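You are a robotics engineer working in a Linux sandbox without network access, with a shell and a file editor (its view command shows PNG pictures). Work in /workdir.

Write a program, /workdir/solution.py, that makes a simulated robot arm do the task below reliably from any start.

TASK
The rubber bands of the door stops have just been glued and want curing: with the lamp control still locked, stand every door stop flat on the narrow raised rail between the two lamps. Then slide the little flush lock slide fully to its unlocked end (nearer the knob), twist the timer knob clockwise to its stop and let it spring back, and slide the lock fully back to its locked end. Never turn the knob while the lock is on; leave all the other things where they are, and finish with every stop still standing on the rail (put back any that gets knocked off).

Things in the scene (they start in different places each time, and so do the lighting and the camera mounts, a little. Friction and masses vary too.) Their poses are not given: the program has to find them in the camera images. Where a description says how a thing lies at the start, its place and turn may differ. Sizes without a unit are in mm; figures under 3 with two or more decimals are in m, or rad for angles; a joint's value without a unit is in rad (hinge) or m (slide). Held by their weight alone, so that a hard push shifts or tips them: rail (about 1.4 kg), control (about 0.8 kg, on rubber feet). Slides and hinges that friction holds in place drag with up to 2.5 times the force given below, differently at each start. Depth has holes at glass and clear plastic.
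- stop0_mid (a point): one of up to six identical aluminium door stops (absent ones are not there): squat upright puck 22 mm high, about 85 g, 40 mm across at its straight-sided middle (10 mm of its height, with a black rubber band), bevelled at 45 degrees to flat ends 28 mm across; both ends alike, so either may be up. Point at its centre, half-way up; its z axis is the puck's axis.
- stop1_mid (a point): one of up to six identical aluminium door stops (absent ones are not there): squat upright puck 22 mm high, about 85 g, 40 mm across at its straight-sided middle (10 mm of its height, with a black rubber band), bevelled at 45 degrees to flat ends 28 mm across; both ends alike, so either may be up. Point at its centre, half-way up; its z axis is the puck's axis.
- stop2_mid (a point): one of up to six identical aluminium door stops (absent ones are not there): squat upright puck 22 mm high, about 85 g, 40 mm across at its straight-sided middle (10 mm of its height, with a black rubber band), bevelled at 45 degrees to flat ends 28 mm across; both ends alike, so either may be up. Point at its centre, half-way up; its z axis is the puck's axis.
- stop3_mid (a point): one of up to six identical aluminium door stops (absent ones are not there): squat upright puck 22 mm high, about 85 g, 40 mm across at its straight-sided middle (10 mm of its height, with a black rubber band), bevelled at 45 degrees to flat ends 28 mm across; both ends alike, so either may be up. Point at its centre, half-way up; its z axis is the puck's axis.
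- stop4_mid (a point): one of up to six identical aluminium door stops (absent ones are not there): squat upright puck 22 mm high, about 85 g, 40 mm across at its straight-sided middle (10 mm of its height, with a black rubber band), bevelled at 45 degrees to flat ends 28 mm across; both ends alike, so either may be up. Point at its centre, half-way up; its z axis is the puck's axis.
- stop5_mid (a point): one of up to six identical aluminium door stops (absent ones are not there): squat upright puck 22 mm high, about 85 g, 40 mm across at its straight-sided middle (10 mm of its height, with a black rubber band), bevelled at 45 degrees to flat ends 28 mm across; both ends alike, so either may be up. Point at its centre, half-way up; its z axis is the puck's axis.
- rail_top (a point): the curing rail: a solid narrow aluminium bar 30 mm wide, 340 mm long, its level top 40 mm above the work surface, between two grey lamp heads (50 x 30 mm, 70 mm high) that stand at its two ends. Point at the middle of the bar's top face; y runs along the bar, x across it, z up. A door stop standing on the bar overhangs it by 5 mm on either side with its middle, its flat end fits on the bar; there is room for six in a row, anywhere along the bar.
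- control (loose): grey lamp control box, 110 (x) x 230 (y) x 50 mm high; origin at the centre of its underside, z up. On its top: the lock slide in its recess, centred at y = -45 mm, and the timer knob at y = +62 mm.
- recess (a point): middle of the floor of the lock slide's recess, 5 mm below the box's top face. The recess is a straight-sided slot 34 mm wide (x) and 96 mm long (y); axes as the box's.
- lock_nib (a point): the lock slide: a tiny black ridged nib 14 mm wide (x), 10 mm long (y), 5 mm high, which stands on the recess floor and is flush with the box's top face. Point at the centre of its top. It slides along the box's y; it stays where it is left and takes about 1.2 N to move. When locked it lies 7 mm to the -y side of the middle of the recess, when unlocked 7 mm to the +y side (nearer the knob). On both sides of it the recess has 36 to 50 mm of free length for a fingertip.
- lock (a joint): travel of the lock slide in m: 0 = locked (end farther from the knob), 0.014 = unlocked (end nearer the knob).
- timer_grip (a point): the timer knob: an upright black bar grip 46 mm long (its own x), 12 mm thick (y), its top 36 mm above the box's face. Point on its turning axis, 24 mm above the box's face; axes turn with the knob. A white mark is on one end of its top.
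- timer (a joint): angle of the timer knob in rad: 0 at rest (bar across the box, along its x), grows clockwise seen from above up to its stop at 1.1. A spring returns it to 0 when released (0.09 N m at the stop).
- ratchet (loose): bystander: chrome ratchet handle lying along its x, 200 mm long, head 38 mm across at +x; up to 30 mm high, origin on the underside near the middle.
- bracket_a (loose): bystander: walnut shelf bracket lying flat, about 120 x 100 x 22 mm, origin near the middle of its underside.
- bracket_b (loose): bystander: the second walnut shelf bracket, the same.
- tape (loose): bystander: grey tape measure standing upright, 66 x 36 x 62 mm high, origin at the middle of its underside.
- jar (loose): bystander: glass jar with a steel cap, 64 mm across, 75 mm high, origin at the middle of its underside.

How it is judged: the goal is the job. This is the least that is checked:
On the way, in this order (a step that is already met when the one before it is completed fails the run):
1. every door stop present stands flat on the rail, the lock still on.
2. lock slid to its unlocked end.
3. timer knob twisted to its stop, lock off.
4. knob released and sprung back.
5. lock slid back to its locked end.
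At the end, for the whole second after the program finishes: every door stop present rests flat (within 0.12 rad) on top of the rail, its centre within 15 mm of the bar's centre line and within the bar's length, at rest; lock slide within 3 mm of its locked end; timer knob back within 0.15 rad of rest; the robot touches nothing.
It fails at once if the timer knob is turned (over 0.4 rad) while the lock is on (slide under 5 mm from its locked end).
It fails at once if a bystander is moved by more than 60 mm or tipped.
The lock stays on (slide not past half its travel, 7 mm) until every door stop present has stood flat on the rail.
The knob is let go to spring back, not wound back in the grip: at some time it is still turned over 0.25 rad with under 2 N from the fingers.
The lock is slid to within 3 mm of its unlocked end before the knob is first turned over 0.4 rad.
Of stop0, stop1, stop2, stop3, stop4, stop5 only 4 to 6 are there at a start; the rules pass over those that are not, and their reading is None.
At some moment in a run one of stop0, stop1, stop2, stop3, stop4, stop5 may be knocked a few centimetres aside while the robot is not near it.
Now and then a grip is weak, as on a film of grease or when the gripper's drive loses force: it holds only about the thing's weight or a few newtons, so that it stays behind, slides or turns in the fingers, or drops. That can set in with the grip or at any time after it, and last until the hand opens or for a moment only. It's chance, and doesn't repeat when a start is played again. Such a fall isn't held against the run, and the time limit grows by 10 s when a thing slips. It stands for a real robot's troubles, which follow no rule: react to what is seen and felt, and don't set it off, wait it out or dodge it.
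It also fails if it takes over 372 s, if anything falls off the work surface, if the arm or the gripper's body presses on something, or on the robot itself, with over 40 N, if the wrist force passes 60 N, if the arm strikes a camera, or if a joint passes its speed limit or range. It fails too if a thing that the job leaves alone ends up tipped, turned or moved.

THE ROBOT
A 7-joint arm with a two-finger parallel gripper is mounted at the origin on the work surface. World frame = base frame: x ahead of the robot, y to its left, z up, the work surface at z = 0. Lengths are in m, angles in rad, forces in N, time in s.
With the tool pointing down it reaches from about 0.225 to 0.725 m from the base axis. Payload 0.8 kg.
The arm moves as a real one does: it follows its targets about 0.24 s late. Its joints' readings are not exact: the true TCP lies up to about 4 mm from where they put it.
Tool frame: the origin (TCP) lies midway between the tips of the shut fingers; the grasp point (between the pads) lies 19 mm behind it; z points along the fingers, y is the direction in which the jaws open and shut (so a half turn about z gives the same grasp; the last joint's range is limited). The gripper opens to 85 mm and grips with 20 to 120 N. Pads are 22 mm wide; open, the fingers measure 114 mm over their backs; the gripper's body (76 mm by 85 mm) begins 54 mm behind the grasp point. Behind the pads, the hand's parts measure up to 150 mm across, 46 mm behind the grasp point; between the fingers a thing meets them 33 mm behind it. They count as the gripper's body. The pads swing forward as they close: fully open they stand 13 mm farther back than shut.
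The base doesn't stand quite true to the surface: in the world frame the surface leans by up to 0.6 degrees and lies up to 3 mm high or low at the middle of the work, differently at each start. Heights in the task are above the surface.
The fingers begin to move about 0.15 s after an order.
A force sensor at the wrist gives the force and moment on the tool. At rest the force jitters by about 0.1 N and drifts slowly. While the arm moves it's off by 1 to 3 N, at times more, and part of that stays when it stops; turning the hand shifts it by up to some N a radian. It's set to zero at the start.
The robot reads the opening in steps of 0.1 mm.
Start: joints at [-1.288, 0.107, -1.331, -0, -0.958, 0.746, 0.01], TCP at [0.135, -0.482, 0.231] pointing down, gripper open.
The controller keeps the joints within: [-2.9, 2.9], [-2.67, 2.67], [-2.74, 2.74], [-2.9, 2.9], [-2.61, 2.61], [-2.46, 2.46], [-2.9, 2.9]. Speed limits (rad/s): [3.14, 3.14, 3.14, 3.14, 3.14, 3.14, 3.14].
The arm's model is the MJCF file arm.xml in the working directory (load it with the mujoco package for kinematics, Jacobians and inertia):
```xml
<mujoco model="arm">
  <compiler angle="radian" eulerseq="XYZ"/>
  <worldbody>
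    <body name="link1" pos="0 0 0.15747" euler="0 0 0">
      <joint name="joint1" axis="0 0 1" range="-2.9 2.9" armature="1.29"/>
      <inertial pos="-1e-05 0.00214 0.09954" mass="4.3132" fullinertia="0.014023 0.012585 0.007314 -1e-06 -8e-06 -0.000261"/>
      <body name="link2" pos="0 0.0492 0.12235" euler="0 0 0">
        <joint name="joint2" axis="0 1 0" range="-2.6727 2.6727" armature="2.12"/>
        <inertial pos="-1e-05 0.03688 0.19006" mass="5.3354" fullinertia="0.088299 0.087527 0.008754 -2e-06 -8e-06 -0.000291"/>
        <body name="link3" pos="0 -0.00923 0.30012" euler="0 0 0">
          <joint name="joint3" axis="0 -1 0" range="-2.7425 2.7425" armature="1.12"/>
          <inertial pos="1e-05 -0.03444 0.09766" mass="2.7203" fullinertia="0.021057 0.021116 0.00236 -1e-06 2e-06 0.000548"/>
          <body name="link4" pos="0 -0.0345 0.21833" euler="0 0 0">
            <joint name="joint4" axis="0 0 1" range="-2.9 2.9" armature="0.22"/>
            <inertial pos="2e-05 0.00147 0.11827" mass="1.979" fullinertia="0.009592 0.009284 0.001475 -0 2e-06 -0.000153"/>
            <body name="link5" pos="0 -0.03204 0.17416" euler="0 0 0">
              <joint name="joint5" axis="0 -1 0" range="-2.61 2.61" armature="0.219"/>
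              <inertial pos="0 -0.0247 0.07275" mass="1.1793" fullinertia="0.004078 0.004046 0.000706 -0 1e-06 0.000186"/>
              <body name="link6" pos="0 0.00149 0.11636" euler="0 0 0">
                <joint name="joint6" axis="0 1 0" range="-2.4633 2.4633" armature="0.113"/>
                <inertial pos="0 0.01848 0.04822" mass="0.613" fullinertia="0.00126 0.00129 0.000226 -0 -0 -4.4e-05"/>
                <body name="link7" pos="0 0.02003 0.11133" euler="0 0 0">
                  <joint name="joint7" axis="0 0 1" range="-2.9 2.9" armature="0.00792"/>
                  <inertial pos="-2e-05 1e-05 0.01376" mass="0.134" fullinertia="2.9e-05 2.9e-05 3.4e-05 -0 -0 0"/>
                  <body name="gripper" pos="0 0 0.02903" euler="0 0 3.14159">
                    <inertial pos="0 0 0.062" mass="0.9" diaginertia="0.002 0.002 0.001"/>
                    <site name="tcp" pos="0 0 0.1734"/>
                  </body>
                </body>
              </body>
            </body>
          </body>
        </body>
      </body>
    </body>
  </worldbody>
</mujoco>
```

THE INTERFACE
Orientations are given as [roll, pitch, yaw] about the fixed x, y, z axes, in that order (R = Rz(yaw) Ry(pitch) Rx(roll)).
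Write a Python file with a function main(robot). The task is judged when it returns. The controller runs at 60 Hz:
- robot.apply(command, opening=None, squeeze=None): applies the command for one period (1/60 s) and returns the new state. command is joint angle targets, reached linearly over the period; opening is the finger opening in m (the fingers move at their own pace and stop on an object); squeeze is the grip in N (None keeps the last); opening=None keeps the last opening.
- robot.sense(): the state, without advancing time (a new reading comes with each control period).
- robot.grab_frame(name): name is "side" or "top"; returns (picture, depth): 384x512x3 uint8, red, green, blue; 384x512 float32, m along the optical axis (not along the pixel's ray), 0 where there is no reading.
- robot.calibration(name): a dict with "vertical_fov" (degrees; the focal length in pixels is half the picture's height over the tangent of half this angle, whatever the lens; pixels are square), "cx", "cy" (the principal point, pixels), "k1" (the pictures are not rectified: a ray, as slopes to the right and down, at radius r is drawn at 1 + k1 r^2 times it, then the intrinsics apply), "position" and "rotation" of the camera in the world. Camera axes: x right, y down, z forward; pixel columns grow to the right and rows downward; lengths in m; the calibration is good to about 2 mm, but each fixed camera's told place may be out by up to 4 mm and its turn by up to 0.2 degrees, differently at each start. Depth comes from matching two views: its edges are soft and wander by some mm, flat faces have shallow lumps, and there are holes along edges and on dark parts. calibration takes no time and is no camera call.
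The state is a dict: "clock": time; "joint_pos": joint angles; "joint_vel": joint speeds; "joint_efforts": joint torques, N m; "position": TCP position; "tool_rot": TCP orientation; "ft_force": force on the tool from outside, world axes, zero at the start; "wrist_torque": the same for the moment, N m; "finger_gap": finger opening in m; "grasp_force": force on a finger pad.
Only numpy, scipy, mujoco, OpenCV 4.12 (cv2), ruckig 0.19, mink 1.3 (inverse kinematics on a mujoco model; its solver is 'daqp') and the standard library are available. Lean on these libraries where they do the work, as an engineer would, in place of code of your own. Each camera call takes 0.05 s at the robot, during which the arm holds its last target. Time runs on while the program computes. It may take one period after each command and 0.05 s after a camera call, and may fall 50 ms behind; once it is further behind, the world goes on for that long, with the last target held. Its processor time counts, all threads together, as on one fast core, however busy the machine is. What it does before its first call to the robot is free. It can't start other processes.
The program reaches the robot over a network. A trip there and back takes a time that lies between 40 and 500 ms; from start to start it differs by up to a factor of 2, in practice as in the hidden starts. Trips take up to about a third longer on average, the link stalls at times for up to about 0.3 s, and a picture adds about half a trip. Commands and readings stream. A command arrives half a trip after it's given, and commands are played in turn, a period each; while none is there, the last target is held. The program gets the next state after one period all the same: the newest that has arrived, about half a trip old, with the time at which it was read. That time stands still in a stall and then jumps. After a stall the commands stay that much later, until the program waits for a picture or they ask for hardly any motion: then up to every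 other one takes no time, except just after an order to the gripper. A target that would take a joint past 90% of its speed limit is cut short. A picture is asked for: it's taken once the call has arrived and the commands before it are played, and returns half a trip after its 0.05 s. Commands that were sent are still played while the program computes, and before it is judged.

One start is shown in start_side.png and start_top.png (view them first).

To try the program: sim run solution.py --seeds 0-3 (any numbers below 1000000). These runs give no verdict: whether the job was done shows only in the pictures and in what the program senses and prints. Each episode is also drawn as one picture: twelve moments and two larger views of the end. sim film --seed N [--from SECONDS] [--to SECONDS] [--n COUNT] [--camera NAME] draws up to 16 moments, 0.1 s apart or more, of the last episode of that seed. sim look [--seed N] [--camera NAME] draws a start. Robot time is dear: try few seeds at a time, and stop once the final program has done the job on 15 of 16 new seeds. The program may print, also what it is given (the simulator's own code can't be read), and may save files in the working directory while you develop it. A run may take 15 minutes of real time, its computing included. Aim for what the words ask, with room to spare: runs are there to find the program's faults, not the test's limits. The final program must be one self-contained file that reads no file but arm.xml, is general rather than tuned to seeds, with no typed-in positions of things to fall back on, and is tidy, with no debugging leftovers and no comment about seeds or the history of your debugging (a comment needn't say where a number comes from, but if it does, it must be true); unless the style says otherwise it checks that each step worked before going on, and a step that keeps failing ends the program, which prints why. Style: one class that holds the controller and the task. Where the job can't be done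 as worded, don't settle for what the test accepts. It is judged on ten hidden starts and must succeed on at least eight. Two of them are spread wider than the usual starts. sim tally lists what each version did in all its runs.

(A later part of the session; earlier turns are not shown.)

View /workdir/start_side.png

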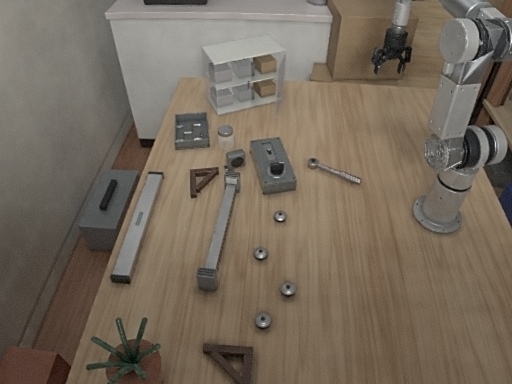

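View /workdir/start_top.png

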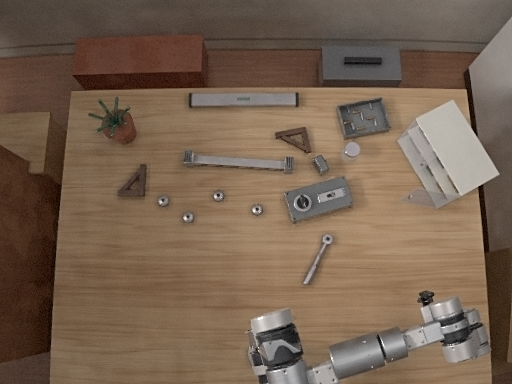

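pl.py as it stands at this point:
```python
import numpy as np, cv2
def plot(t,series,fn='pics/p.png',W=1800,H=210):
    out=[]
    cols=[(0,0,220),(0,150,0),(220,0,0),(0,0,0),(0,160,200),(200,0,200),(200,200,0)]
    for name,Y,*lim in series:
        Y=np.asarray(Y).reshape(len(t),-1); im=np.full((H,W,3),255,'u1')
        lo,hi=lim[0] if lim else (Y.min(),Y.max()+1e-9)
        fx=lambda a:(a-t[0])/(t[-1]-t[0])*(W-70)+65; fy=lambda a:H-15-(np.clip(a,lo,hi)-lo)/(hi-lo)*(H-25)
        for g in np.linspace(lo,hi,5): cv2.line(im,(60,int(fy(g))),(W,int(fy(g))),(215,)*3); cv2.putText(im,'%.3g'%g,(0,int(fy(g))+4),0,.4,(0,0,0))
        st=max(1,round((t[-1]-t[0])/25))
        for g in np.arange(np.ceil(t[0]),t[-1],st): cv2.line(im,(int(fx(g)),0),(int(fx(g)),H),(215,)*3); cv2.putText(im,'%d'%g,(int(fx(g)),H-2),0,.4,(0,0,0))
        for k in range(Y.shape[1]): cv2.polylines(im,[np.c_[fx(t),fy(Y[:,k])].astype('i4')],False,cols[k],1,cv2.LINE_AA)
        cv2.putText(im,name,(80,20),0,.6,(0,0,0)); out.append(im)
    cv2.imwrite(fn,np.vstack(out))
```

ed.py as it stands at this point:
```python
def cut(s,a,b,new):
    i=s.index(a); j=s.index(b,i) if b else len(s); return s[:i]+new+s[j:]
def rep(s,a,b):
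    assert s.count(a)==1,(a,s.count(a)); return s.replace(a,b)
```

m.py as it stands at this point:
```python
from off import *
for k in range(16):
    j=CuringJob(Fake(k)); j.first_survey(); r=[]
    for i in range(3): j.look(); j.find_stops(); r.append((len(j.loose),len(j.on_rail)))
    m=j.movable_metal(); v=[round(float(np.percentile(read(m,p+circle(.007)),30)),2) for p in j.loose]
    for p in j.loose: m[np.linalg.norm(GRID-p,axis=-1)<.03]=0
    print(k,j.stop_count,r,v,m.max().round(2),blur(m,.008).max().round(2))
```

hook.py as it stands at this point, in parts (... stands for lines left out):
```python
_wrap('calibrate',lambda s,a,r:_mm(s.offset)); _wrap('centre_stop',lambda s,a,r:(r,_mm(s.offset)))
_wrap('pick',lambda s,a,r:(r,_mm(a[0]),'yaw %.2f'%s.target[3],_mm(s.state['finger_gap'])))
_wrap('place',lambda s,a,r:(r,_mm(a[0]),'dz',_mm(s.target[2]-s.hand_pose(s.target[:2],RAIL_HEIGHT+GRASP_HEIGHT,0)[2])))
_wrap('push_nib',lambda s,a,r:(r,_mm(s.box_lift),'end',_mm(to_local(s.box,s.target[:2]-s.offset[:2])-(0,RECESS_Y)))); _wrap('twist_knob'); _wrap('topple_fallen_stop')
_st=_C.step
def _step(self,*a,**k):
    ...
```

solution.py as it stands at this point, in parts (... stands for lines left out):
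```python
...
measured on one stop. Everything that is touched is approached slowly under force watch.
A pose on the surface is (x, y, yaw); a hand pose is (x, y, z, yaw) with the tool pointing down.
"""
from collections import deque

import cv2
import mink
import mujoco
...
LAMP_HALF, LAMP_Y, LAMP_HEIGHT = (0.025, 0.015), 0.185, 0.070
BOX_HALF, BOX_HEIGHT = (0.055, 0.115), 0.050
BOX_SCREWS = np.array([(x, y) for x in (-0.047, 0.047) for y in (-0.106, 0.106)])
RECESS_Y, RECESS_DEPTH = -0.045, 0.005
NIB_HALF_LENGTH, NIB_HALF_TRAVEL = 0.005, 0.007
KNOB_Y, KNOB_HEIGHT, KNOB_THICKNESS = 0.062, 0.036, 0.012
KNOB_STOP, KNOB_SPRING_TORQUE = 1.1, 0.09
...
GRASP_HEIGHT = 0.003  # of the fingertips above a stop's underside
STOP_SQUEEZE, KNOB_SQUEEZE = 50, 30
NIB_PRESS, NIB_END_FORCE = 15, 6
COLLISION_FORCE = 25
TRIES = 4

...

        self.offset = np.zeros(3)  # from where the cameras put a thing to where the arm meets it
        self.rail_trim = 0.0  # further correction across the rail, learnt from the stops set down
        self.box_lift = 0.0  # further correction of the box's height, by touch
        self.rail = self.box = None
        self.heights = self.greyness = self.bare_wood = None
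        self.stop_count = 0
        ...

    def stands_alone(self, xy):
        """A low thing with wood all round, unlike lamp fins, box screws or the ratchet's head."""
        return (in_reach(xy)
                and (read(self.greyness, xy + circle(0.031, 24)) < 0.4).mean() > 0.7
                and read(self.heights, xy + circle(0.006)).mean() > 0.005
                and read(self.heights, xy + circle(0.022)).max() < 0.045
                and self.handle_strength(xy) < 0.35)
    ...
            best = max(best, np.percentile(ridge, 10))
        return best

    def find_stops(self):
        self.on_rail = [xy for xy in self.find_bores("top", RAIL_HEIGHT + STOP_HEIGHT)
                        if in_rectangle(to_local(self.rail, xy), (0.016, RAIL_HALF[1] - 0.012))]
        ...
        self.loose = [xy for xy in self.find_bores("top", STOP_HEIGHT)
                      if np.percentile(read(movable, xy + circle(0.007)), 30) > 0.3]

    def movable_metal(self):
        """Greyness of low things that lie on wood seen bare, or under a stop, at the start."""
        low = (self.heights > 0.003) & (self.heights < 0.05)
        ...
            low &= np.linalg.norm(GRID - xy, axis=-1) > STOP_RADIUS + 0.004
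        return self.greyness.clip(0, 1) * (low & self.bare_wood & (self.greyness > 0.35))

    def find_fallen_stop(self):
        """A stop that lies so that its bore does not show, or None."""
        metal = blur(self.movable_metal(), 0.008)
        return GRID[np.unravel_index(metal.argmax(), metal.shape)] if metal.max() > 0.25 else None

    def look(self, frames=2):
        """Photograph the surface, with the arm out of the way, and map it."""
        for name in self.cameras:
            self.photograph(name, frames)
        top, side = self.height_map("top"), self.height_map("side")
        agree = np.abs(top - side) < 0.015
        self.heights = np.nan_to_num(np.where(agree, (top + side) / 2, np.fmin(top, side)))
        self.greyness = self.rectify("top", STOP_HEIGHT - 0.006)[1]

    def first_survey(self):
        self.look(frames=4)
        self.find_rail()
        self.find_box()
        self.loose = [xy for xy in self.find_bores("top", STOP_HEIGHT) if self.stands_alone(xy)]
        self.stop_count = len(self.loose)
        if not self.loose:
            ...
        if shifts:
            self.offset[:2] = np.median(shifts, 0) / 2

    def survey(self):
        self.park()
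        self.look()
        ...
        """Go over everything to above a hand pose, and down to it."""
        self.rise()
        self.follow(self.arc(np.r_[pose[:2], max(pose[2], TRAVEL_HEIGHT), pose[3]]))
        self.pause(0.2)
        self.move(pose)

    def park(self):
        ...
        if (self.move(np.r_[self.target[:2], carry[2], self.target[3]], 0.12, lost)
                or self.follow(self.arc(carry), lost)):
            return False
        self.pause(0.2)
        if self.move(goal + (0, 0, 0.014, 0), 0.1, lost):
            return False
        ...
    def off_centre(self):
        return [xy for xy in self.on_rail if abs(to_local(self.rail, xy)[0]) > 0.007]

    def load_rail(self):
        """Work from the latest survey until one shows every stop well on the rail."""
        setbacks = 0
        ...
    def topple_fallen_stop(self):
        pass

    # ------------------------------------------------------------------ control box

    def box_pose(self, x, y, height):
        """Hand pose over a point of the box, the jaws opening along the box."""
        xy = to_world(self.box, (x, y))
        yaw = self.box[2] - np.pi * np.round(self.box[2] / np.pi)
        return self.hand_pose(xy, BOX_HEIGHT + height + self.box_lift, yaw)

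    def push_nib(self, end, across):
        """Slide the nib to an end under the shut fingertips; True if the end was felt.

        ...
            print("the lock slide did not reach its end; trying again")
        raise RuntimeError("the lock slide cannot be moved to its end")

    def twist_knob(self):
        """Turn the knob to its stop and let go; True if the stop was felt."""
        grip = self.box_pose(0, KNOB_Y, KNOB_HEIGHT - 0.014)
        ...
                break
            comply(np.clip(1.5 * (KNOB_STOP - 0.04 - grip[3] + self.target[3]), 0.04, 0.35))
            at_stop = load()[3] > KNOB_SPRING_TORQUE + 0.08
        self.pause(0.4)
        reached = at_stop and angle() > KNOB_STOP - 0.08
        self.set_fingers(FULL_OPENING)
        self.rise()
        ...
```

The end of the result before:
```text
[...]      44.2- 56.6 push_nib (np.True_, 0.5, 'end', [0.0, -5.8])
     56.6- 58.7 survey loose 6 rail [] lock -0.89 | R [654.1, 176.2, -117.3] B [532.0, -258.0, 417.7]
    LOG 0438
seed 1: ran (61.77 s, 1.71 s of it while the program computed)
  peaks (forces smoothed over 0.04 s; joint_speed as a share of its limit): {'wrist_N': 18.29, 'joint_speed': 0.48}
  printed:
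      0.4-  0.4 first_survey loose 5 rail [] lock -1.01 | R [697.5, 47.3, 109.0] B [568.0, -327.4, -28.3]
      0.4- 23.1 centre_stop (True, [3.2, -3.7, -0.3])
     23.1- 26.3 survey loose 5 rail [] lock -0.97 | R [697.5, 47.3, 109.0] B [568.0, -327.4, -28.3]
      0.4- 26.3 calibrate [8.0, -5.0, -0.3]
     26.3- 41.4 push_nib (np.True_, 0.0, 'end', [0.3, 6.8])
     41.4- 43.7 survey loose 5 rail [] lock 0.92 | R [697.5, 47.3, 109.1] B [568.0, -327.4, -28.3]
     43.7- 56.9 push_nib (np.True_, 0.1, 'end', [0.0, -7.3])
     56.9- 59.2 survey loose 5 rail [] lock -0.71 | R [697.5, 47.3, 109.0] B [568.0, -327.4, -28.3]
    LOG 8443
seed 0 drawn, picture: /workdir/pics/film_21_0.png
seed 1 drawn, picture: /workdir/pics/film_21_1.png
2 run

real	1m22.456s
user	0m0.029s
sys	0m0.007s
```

```bash
cd /workdir; python - <<'E'
from pl import *
import pickle
from solution import *
out=[]
for nm in('0438','8443'):
    d=pickle.load(open(f'logs/{nm}.pkl','rb'));L=d['L'];b=d['S'][-1][3]; L=L[L[:,0]>30]; 
    m=L[:,3]<L[:,3].min()+.012; L=L[m]; t=np.arange(len(L))/60
    c=to_local(b,L[:,1:3]);p=to_local(b,L[:,5:7]); f=L[:,8:11]-L[20:40,8:11].mean(0)
    plot(t,[('y cmd, y, z cmd, z',np.c_[c[:,1]+.045,p[:,1]+.045,L[:,3]-L[:,7].min(),L[:,7]-L[:,7].min()]*1e3),('F local',np.c_[turn(f[:,:2],-b[2]),f[:,2]],(-8,16))],H=380); out.append(cv2.imread('pics/p.png'))
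cv2.imwrite('pics/p.png',np.vstack(out))
E
```

View /workdir/pics/p.png

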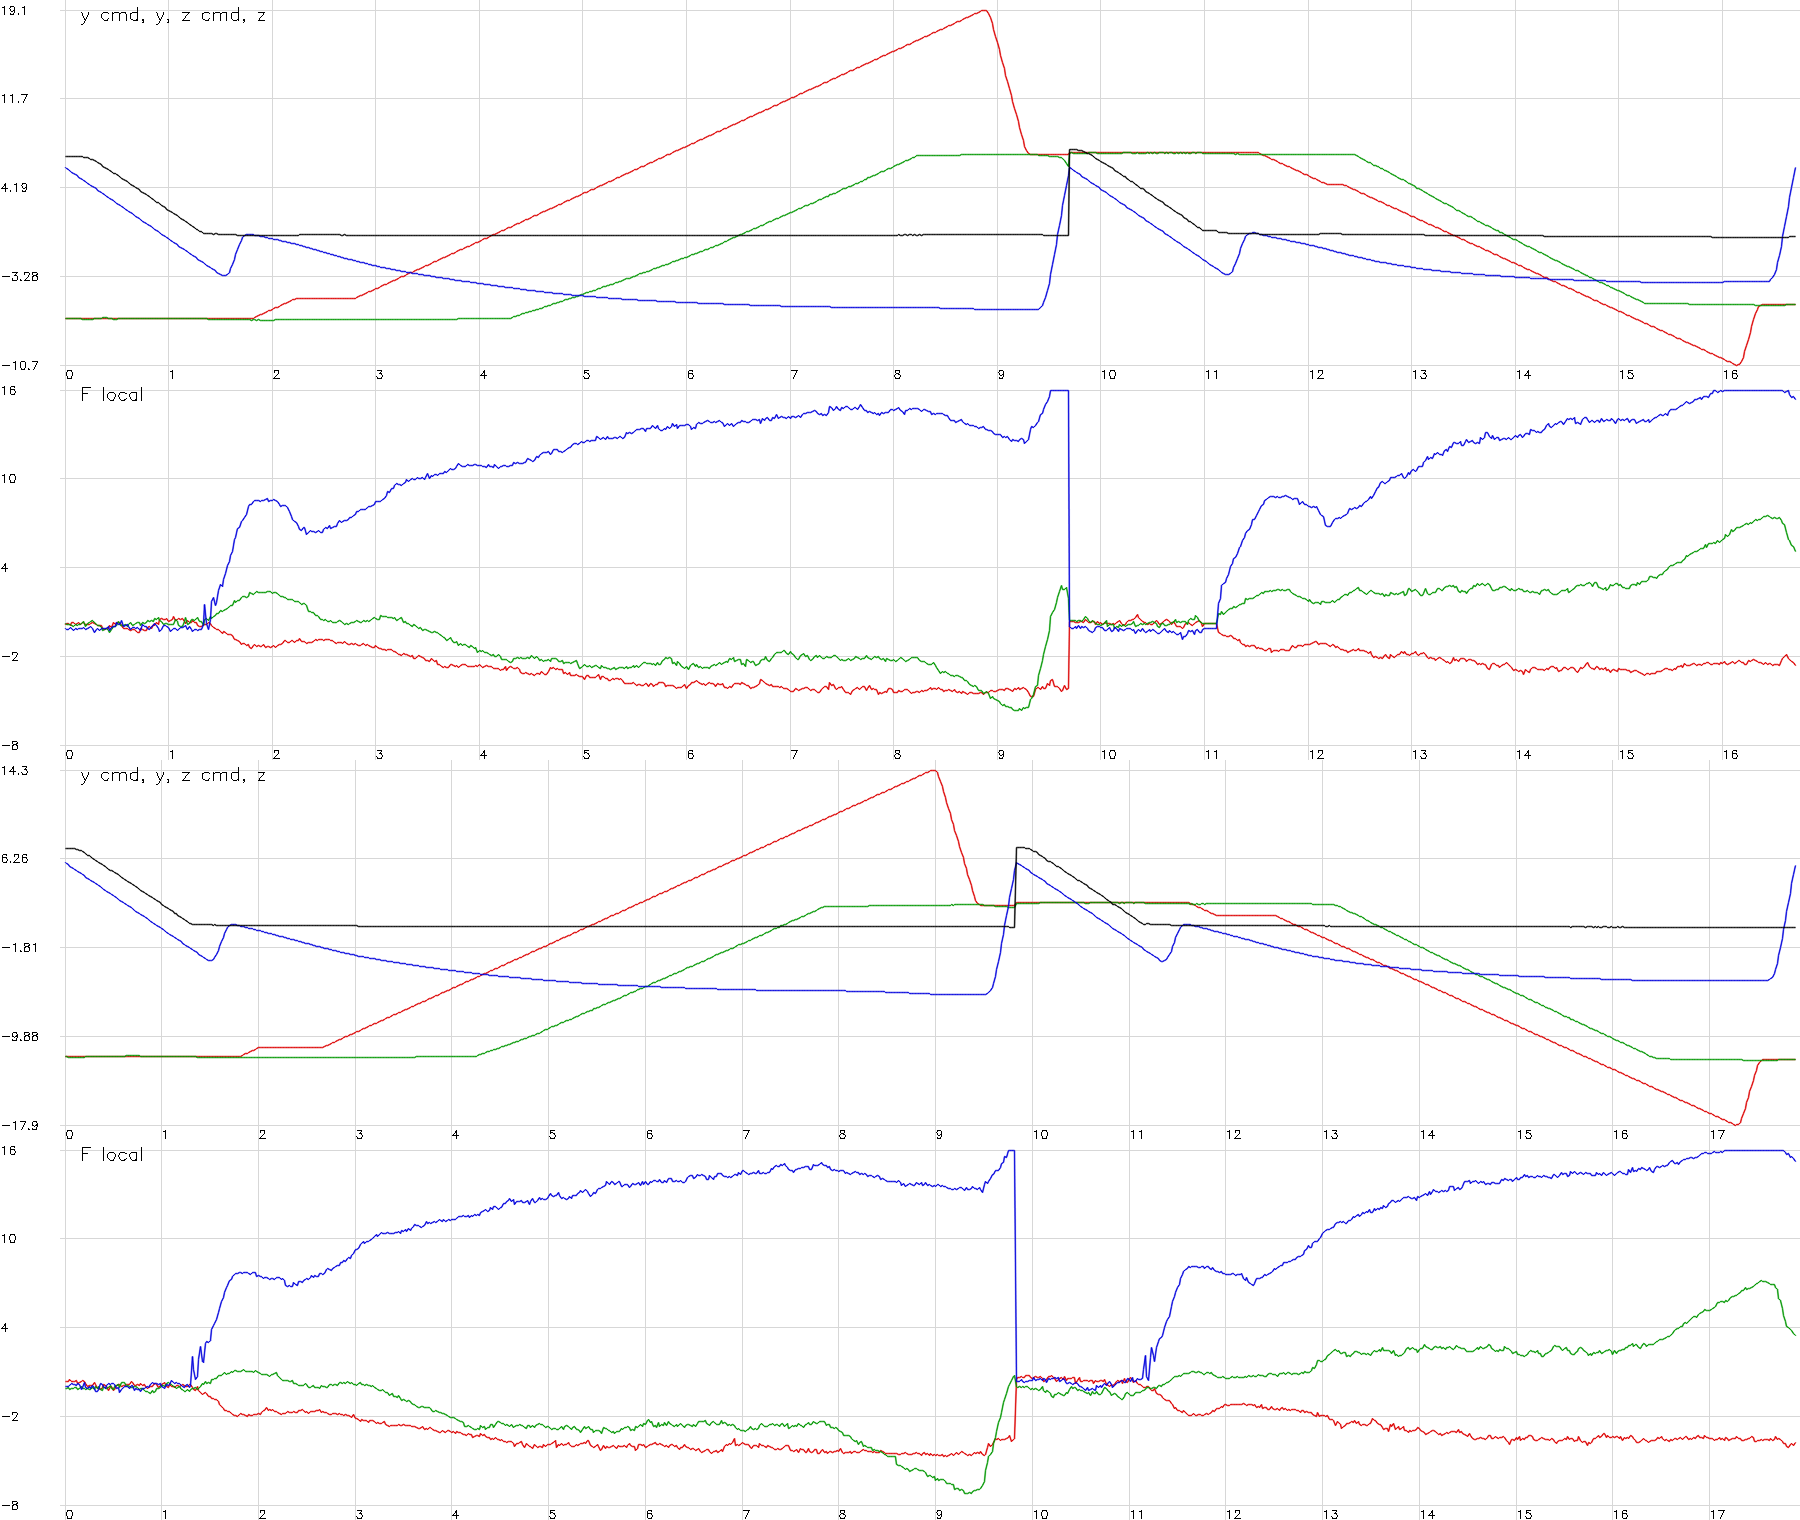

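```bash
cd /workdir; python - <<'E'
from ed import *
s=open('solution.py').read()
s=cut(s,"    def push_nib","    def twist_knob",'''    def push_nib(self, end, spot):
        """Slide the nib under the shut fingertips; the travel up to a hard end, or None.

        The nib can drag nearly as hard as the box grips the surface, so a push from the side
        might only shift the box. Pressing on the nib's ridged top holds the box down as well.
        """
        nib = self.box_pose(spot[0], RECESS_Y + spot[1], 0)
        self.step(opening=0.0)
        self.hover(nib + (0, 0, 0.007, 0))
        self.settle()
        free = self.wrench(10)[:3]
        z = self.touch_down(nib, 0.007)
        if z is None:
            return None
        along = turn((0, end), self.box[2])
        stopped, travel = False, 0.0
        for _ in range(round(12 / DT)):
            force = self.wrench()[:3] - free
            travel = (self.state["position"] - nib[:3])[:2] @ along
            stopped = -force[:2] @ along > NIB_END_FORCE
            if stopped or travel > 2 * NIB_HALF_TRAVEL + 0.005:
                break
            speed = 0.004 if force[2] > NIB_PRESS / 2 else 0.0
            sink = np.clip(0.0004 * (NIB_PRESS - force[2]), -0.004, 0.004)
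            self.step(self.target + DT * np.r_[speed * along, -sink, 0])
        # Keep leaning towards the end while lifting, so that the nib is not drawn back.
        lean = np.clip((self.target[:2] - self.state["position"][:2]) @ along, 0, 0.004)
        self.move(np.r_[self.state["position"][:2] + lean * along, z + 0.004, nib[3]], 0.012)
        return travel if stopped else None

    def slide_lock(self, end):
        """Push from the other end; try again from mid-way, where the tips meet the nib anywhere."""
        spots = [(0, -end * NIB_HALF_TRAVEL), (0.004, 0), (-0.004, 0), (0, 0)]
        for attempt, spot in enumerate(spots):
            travel = self.push_nib(end, spot)
            self.survey()
            felt = travel is not None and (attempt > 0 or travel > 2 * NIB_HALF_TRAVEL - 0.0025)
            if felt and end * self.lock_contrast() > 0.15:
                return
            print("the lock slide did not reach its end; trying again")
        raise RuntimeError("the lock slide cannot be moved to its end")

''')
s=rep(s,"BOX_HEIGHT + height + self.box_lift","BOX_HEIGHT + height")
s=cut(s,"        self.box_lift = 0.0","        self.rail = self.box","        self.side_shift = np.zeros(2)  # from where the top camera puts a thing to the side one\n")
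s=rep(s,"COLLISION_FORCE = 25","COLLISION_FORCE = 30")
s=rep(s,"RECESS_Y, RECESS_DEPTH = -0.045, 0.005\nNIB_HALF_LENGTH, NIB_HALF_TRAVEL = 0.005, 0.007","RECESS_Y, NIB_HALF_TRAVEL = -0.045, 0.007")
s=cut(s,"    def find_stops","    def movable_metal",'''    def bores_in_both_views(self, height):
        """The top camera's bores, and those that only the side camera makes out."""
        top = self.find_bores("top", height)
        side = [xy - self.side_shift for xy in self.find_bores("side", height)]
        return top + [xy for xy in side if all(np.linalg.norm(xy - seen) > 0.03 for seen in top)]

    def find_stops(self):
        """Sort the stops into those on the rail and loose ones; the side view helps if need be."""
        for bores in (partial(self.find_bores, "top"), self.bores_in_both_views):
            self.on_rail = [xy for xy in bores(RAIL_HEIGHT + STOP_HEIGHT)
                            if in_rectangle(to_local(self.rail, xy), (0.016, RAIL_HALF[1] - 0.016))]
            movable = self.movable_metal()
            self.loose = [xy for xy in bores(STOP_HEIGHT)
                          if np.percentile(read(movable, xy + circle(0.007)), 30) > 0.3]
            if len(self.on_rail) + len(self.loose) >= self.stop_count:
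                break

''')
s=rep(s,"from collections import deque\n","from collections import deque\nfrom functools import partial\n")
s=cut(s,"    def find_fallen_stop","    def look(",'''    def find_fallen_stop(self):
        """A stop whose bore does not show: its place and, if it stands on edge, its axis."""
        metal = self.movable_metal()
        density = blur(metal, 0.008)
        if density.max() < 0.2:
            return None, None
        peak = GRID[np.unravel_index(density.argmax(), density.shape)]
        near = np.linalg.norm(GRID - peak, axis=-1) < 0.03
        xy = np.average(GRID[near], 0, metal[near])
        spread, axes = np.linalg.eigh(np.cov(GRID[near].T, aweights=metal[near]))
        on_edge = spread[1] > 1.6 * spread[0] and self.heights[near & (metal > 0)].max() > 0.027
        return xy, axes[:, 0] if on_edge else None

''')
s=cut(s,"        self.loose = [xy for xy in self.find_bores(\"top\", STOP_HEIGHT) if self.stands","    def survey",'''        stops = [xy for xy in self.find_bores("top", STOP_HEIGHT) if self.stands_alone(xy)]
        shifts = [other - xy for other in self.find_bores("side", STOP_HEIGHT) for xy in stops
                  if np.linalg.norm(other - xy) < 0.025]
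        if shifts:
            self.side_shift = np.median(shifts, 0)
        self.offset[:2] = self.side_shift / 2  # the mean of the two cameras, until it is measured
        self.loose = [xy for xy in self.bores_in_both_views(STOP_HEIGHT) if self.stands_alone(xy)]
        self.stop_count = len(self.loose)
        if not self.loose:
            raise RuntimeError("no door stop is to be seen")
        self.bare_wood = ndimage.maximum_filter(blur(self.greyness, 0.002), 3) < 0.35
        for xy in self.loose:
            self.bare_wood |= np.linalg.norm(GRID - xy, axis=-1) < STOP_RADIUS + 0.006

''')
s=rep(s,"        return (in_reach(xy)\n","        return (in_reach(xy)\n                and read(self.greyness, xy + circle(0.008)).mean() > 0.4\n")
s=cut(s,"    def load_rail","    # ------------------------------------------------------------------ control box",'''    def transfer(self, xy, floor):
        """Bring one stop to the rail, look again, and learn from where it came to stand."""
        along = self.free_place([other for other in self.on_rail if other is not xy])
        placed = self.pick(xy, floor) and self.place(along)
        if not placed:
            print("a door stop was missed or slipped; looking again")
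            self.set_fingers(0.060)
        self.survey()
        for across, y in (to_local(self.rail, other) for other in self.on_rail):
            if placed and abs(y - along) < 0.005:
                self.rail_trim -= 0.6 * np.clip(across, -0.006, 0.006)

    def topple(self, xy, axis):
        """Push over a stop that stands on edge, from the side that has more room."""
        crowding = [read(self.heights, xy - sign * 0.04 * axis + circle(0.015)).max()
                    for sign in (1, -1)]
        push = np.r_[axis if crowding[0] < crowding[1] else -axis, 0, 0]
        over = self.hand_pose(xy, 0.028, self.easy_yaw(xy, np.arctan2(-axis[0], axis[1])))
        self.step(opening=0.0)
        self.hover(over - 0.032 * push + (0, 0, 0.03, 0))
        if not self.feel(over - 0.032 * push, 0.013, 5):
            self.feel(over + 0.005 * push, 0.015, 3)
        self.survey()

    def recover_fallen_stop(self):
        xy, axis = self.find_fallen_stop()
        if xy is None:
            print("a door stop is out of sight; looking again")
            self.survey()
        elif axis is None:
            self.transfer(xy, 0.0)
        else:
            print("a door stop stands on edge; pushing it over")
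            self.topple(xy, axis)

    def load_rail(self):
        """Work from the latest survey until one shows every stop well on the rail."""
        setbacks = 0
        while self.loose or self.off_centre() or len(self.on_rail) < self.stop_count:
            if setbacks > 2 * TRIES:
                raise RuntimeError("the door stops keep failing to end up on the rail")
            before = len(self.on_rail) - len(self.off_centre())
            if self.off_centre():
                self.transfer(self.off_centre()[0], RAIL_HEIGHT)
            elif self.loose:
                in_order = sorted(self.loose, key=lambda xy: xy[1])
                self.transfer(in_order[setbacks % len(in_order)], 0.0)
            else:
                self.recover_fallen_stop()
            if len(self.on_rail) - len(self.off_centre()) <= before:
                setbacks += 1

''')
s=rep(s,"        self.pause(0.4)\n        reached","        self.pause(0.2)\n        reached")
open('solution.py','w').write(s)
h=open('hook.py').read().replace("(r,_mm(s.box_lift),'end',","(r,'end',").replace("'topple_fallen_stop')","'topple');_wrap('find_fallen_stop')")
open('hook.py','w').write(h)
E
python m.py | cut -c1-50
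cat > abuse.py <<'E'
def _run(self):
    self.pause(.5); self.first_survey(); self.calibrate()
    st=sorted(self.loose,key=lambda p:p[1])
    # stand one on edge
    xy=min(st,key=lambda p:p[0]); st=[p for p in st if p is not xy]
    self.step(opening=.066); self.hover(self.hand_pose(xy,.06,0.)); 
    rpy=mink.SO3.from_rpy_radians; P=[0.]
    class S3:
        @staticmethod
        def from_rpy_radians(r,p,y): return rpy(r,P[0],y)
    real=mink.SO3; mink.SO3=S3
    def tilt(a):
        for v in np.linspace(P[0],a,150): P[0]=v; self.step(self.target)
    tilt(-.7); self.move(self.hand_pose(xy+(.003,0),.009,0.),.04); self.settle(); self.set_fingers(0,50); self.move_to_z(.06); tilt(.8)
    self.feel(self.hand_pose(xy,.008,0.),.015,2.5); self.set_fingers(.066); self.move_to_z(.1); tilt(0); mink.SO3=real
    self.survey()
    for xy,tr,al in zip(st,(-.019,.019,-.024,.011),(-.12,-.04,.04,.12)):
        self.rail_trim=tr; self.pick(xy,0); self.place(al)
    self.rail_trim=0; self.survey(); self.load_rail()
    for e in (1,-1): self.slide_lock(e)
_C.run=_run
E
cat solution.py hook.py abuse.py > dev.py; time sim run dev.py --seeds 10
```

```text
0 6 [(6, 0), (6, 0), (6, 0)] [0.77, 0.79, 0.79, 0.
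1 5 [(5, 0), (5, 0), (5, 0)] [0.76, 0.82, 0.8, 0.8
2 6 [(6, 0), (6, 0), (6, 0)] [0.82, 0.83, 0.82, 0.
3 4 [(4, 0), (4, 0), (4, 0)] [0.84, 0.82, 0.83, 0.
4 6 [(6, 0), (6, 0), (6, 0)] [0.75, 0.8, 0.78, 0.8
5 4 [(4, 0), (4, 0), (4, 0)] [0.88, 0.76, 0.86, 0.
6 6 [(6, 0), (6, 0), (6, 0)] [0.71, 0.69, 0.68, 0.
7 5 [(5, 0), (5, 0), (5, 0)] [0.87, 0.87, 0.82, 0.
8 4 [(4, 0), (4, 0), (4, 0)] [0.81, 0.81, 0.78, 0.
9 4 [(4, 0), (4, 0), (4, 0)] [0.72, 0.69, 0.72, 0.
10 5 [(5, 0), (5, 0), (5, 0)] [0.76, 0.81, 0.76, 0
11 4 [(4, 0), (4, 0), (4, 0)] [0.75, 0.68, 0.72, 0
12 5 [(5, 0), (5, 0), (5, 0)] [0.84, 0.87, 0.84, 0
13 4 [(4, 0), (4, 0), (4, 0)] [0.8, 0.8, 0.78, 0.8
14 4 [(4, 0), (4, 0), (4, 0)] [0.88, 0.81, 0.86, 0
15 4 [(4, 0), (4, 0), (4, 0)] [0.65, 0.72, 0.73, 0
seed 10: ran (247.91 s, 4.01 s of it while the program computed)
  peaks (forces smoothed over 0.04 s; joint_speed as a share of its limit): {'wrist_N': 18.81, 'joint_speed': 0.68}
  printed:
      0.4-  0.4 first_survey loose 5 rail [] lock -0.78 | R [695.3, 76.5, -85.5] B [553.0, -266.0, 391.5]
      0.4- 23.2 centre_stop (True, [-1.5, 1.1, 0.7])
     23.2- 26.5 survey loose 5 rail [] lock -0.79 | R [695.3, 76.5, -85.1] B [553.0, -266.0, 391.5]
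      0.4- 26.5 calibrate [1.0, -1.4, 0.7]
     50.8- 54.2 survey loose 5 rail [] lock -0.81 | R [695.3, 76.5, -85.1] B [553.0, -266.0, 391.5]
     54.2- 63.2 pick (True, [505.6, 99.5], 'yaw 1.49', 37.7)
     63.2- 70.3 place (True, -120.0, 'dz', 0.2)
     70.3- 77.6 pick (True, [605.1, 193.6], 'yaw 1.49', 37.6)
     77.6- 84.7 place (True, -40.0, 'dz', 0.7)
     84.7- 92.0 pick (True, [465.5, 235.9], 'yaw 1.49', 37.6)
     92.0- 99.1 place (True, 40.0, 'dz', 0.0)
     99.1-106.6 pick (True, [478.3, 353.3], 'yaw 1.49', 38.7)
    106.6-113.9 place (True, 120.0, 'dz', -1.5)
    113.9-117.1 survey loose 4 rail [[8.5, 121.8]] lock -0.76 | R [695.3, 76.5, -85.0] B [553.0, -266.0, 391.5]
    117.1-125.7 pick (True, [714.1, 197.1], 'yaw 1.49', 37.6)
    125.7-132.5 place (True, -134.0, 'dz', 1.1)
    132.5-135.3 survey loose 4 rail [[-0.3, -133.3]] lock -0.79 | R [695.3, 76.5, -85.5] B [553.0, -265.9, 391.4]
    135.3-144.0 pick (True, [614.7, -33.7], 'yaw -0.61', 37.6)
    144.0-152.0 place (True, -77.0, 'dz', 0.3)
    152.0-154.8 survey loose 3 rail [[-0.2, -133.2], [-0.5, -73.9]] lock -0.73 | R [695.3, 76.5, -86.5] B [553.0, -266.0, 391.5]
    154.8-163.5 pick (True, [766.4, 30.8], 'yaw 0.44', 37.5)
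    163.5-170.9 place (True, -17.0, 'dz', 0.7)
    170.9-173.8 survey loose 2 rail [[-0.2, -133.3], [-0.4, -73.9], [0.1, -15.3]] lock -0.80 | R [695.3, 76.5, -86.6] B [553.0, -266.0, 391.5]
    173.8-182.6 pick (True, [624.9, 129.6], 'yaw 0.44', 37.6)
    182.6-189.9 place (True, 41.0, 'dz', 0.4)
    189.9-192.9 survey loose 1 rail [[3.4, -133.2], [2.3, -73.9], [2.1, -15.3], [1.6, 42.8]] lock -0.78 | R [693.5, 76.6, -100.1] B [553.0, -265.9, 391.3]
    192.9-202.7 pick (True, [364.5, 408.5], 'yaw 1.47', 37.6)
    202.7-210.3 place (True, 99.0, 'dz', 0.4)
    210.3-213.5 survey loose 0 rail [[3.4, -133.2], [2.0, -74.2], [2.0, -15.3], [1.6, 42.8], [-0.5, 100.9]] lock -0.76 | R [693.5, 76.6, -100.1] B [553.0, -265.9, 391.5]
    213.5-228.1 push_nib (np.float64(0.01279119447289811), 'end', [0.3, 9.8])
    228.1-230.3 survey loose 0 rail [[3.4, -133.2], [2.1, -74.0], [2.1, -15.2], [1.5, 42.8], [-0.4, 100.9]] lock 0.96 | R [693.5, 76.6, -100.1] B [552.9, -265.9, 391.0]
    230.3-243.1 push_nib (np.float64(0.014310090916378604), 'end', [-0.0, -11.3])
    243.1-245.3 survey loose 0 rail [[3.3, -133.2], [2.0, -74.0], [2.1, -15.2], [1.5, 42.6], [-0.4, 100.9]] lock -0.96 | R [693.5, 76.6, -100.1] B [553.0, -266.0, 391.5]
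    LOG 2528
seed 10 drawn, picture: /workdir/pics/film_22_10.png
1 run

real	5m57.894s
user	0m0.028s
sys	0m0.024s
```

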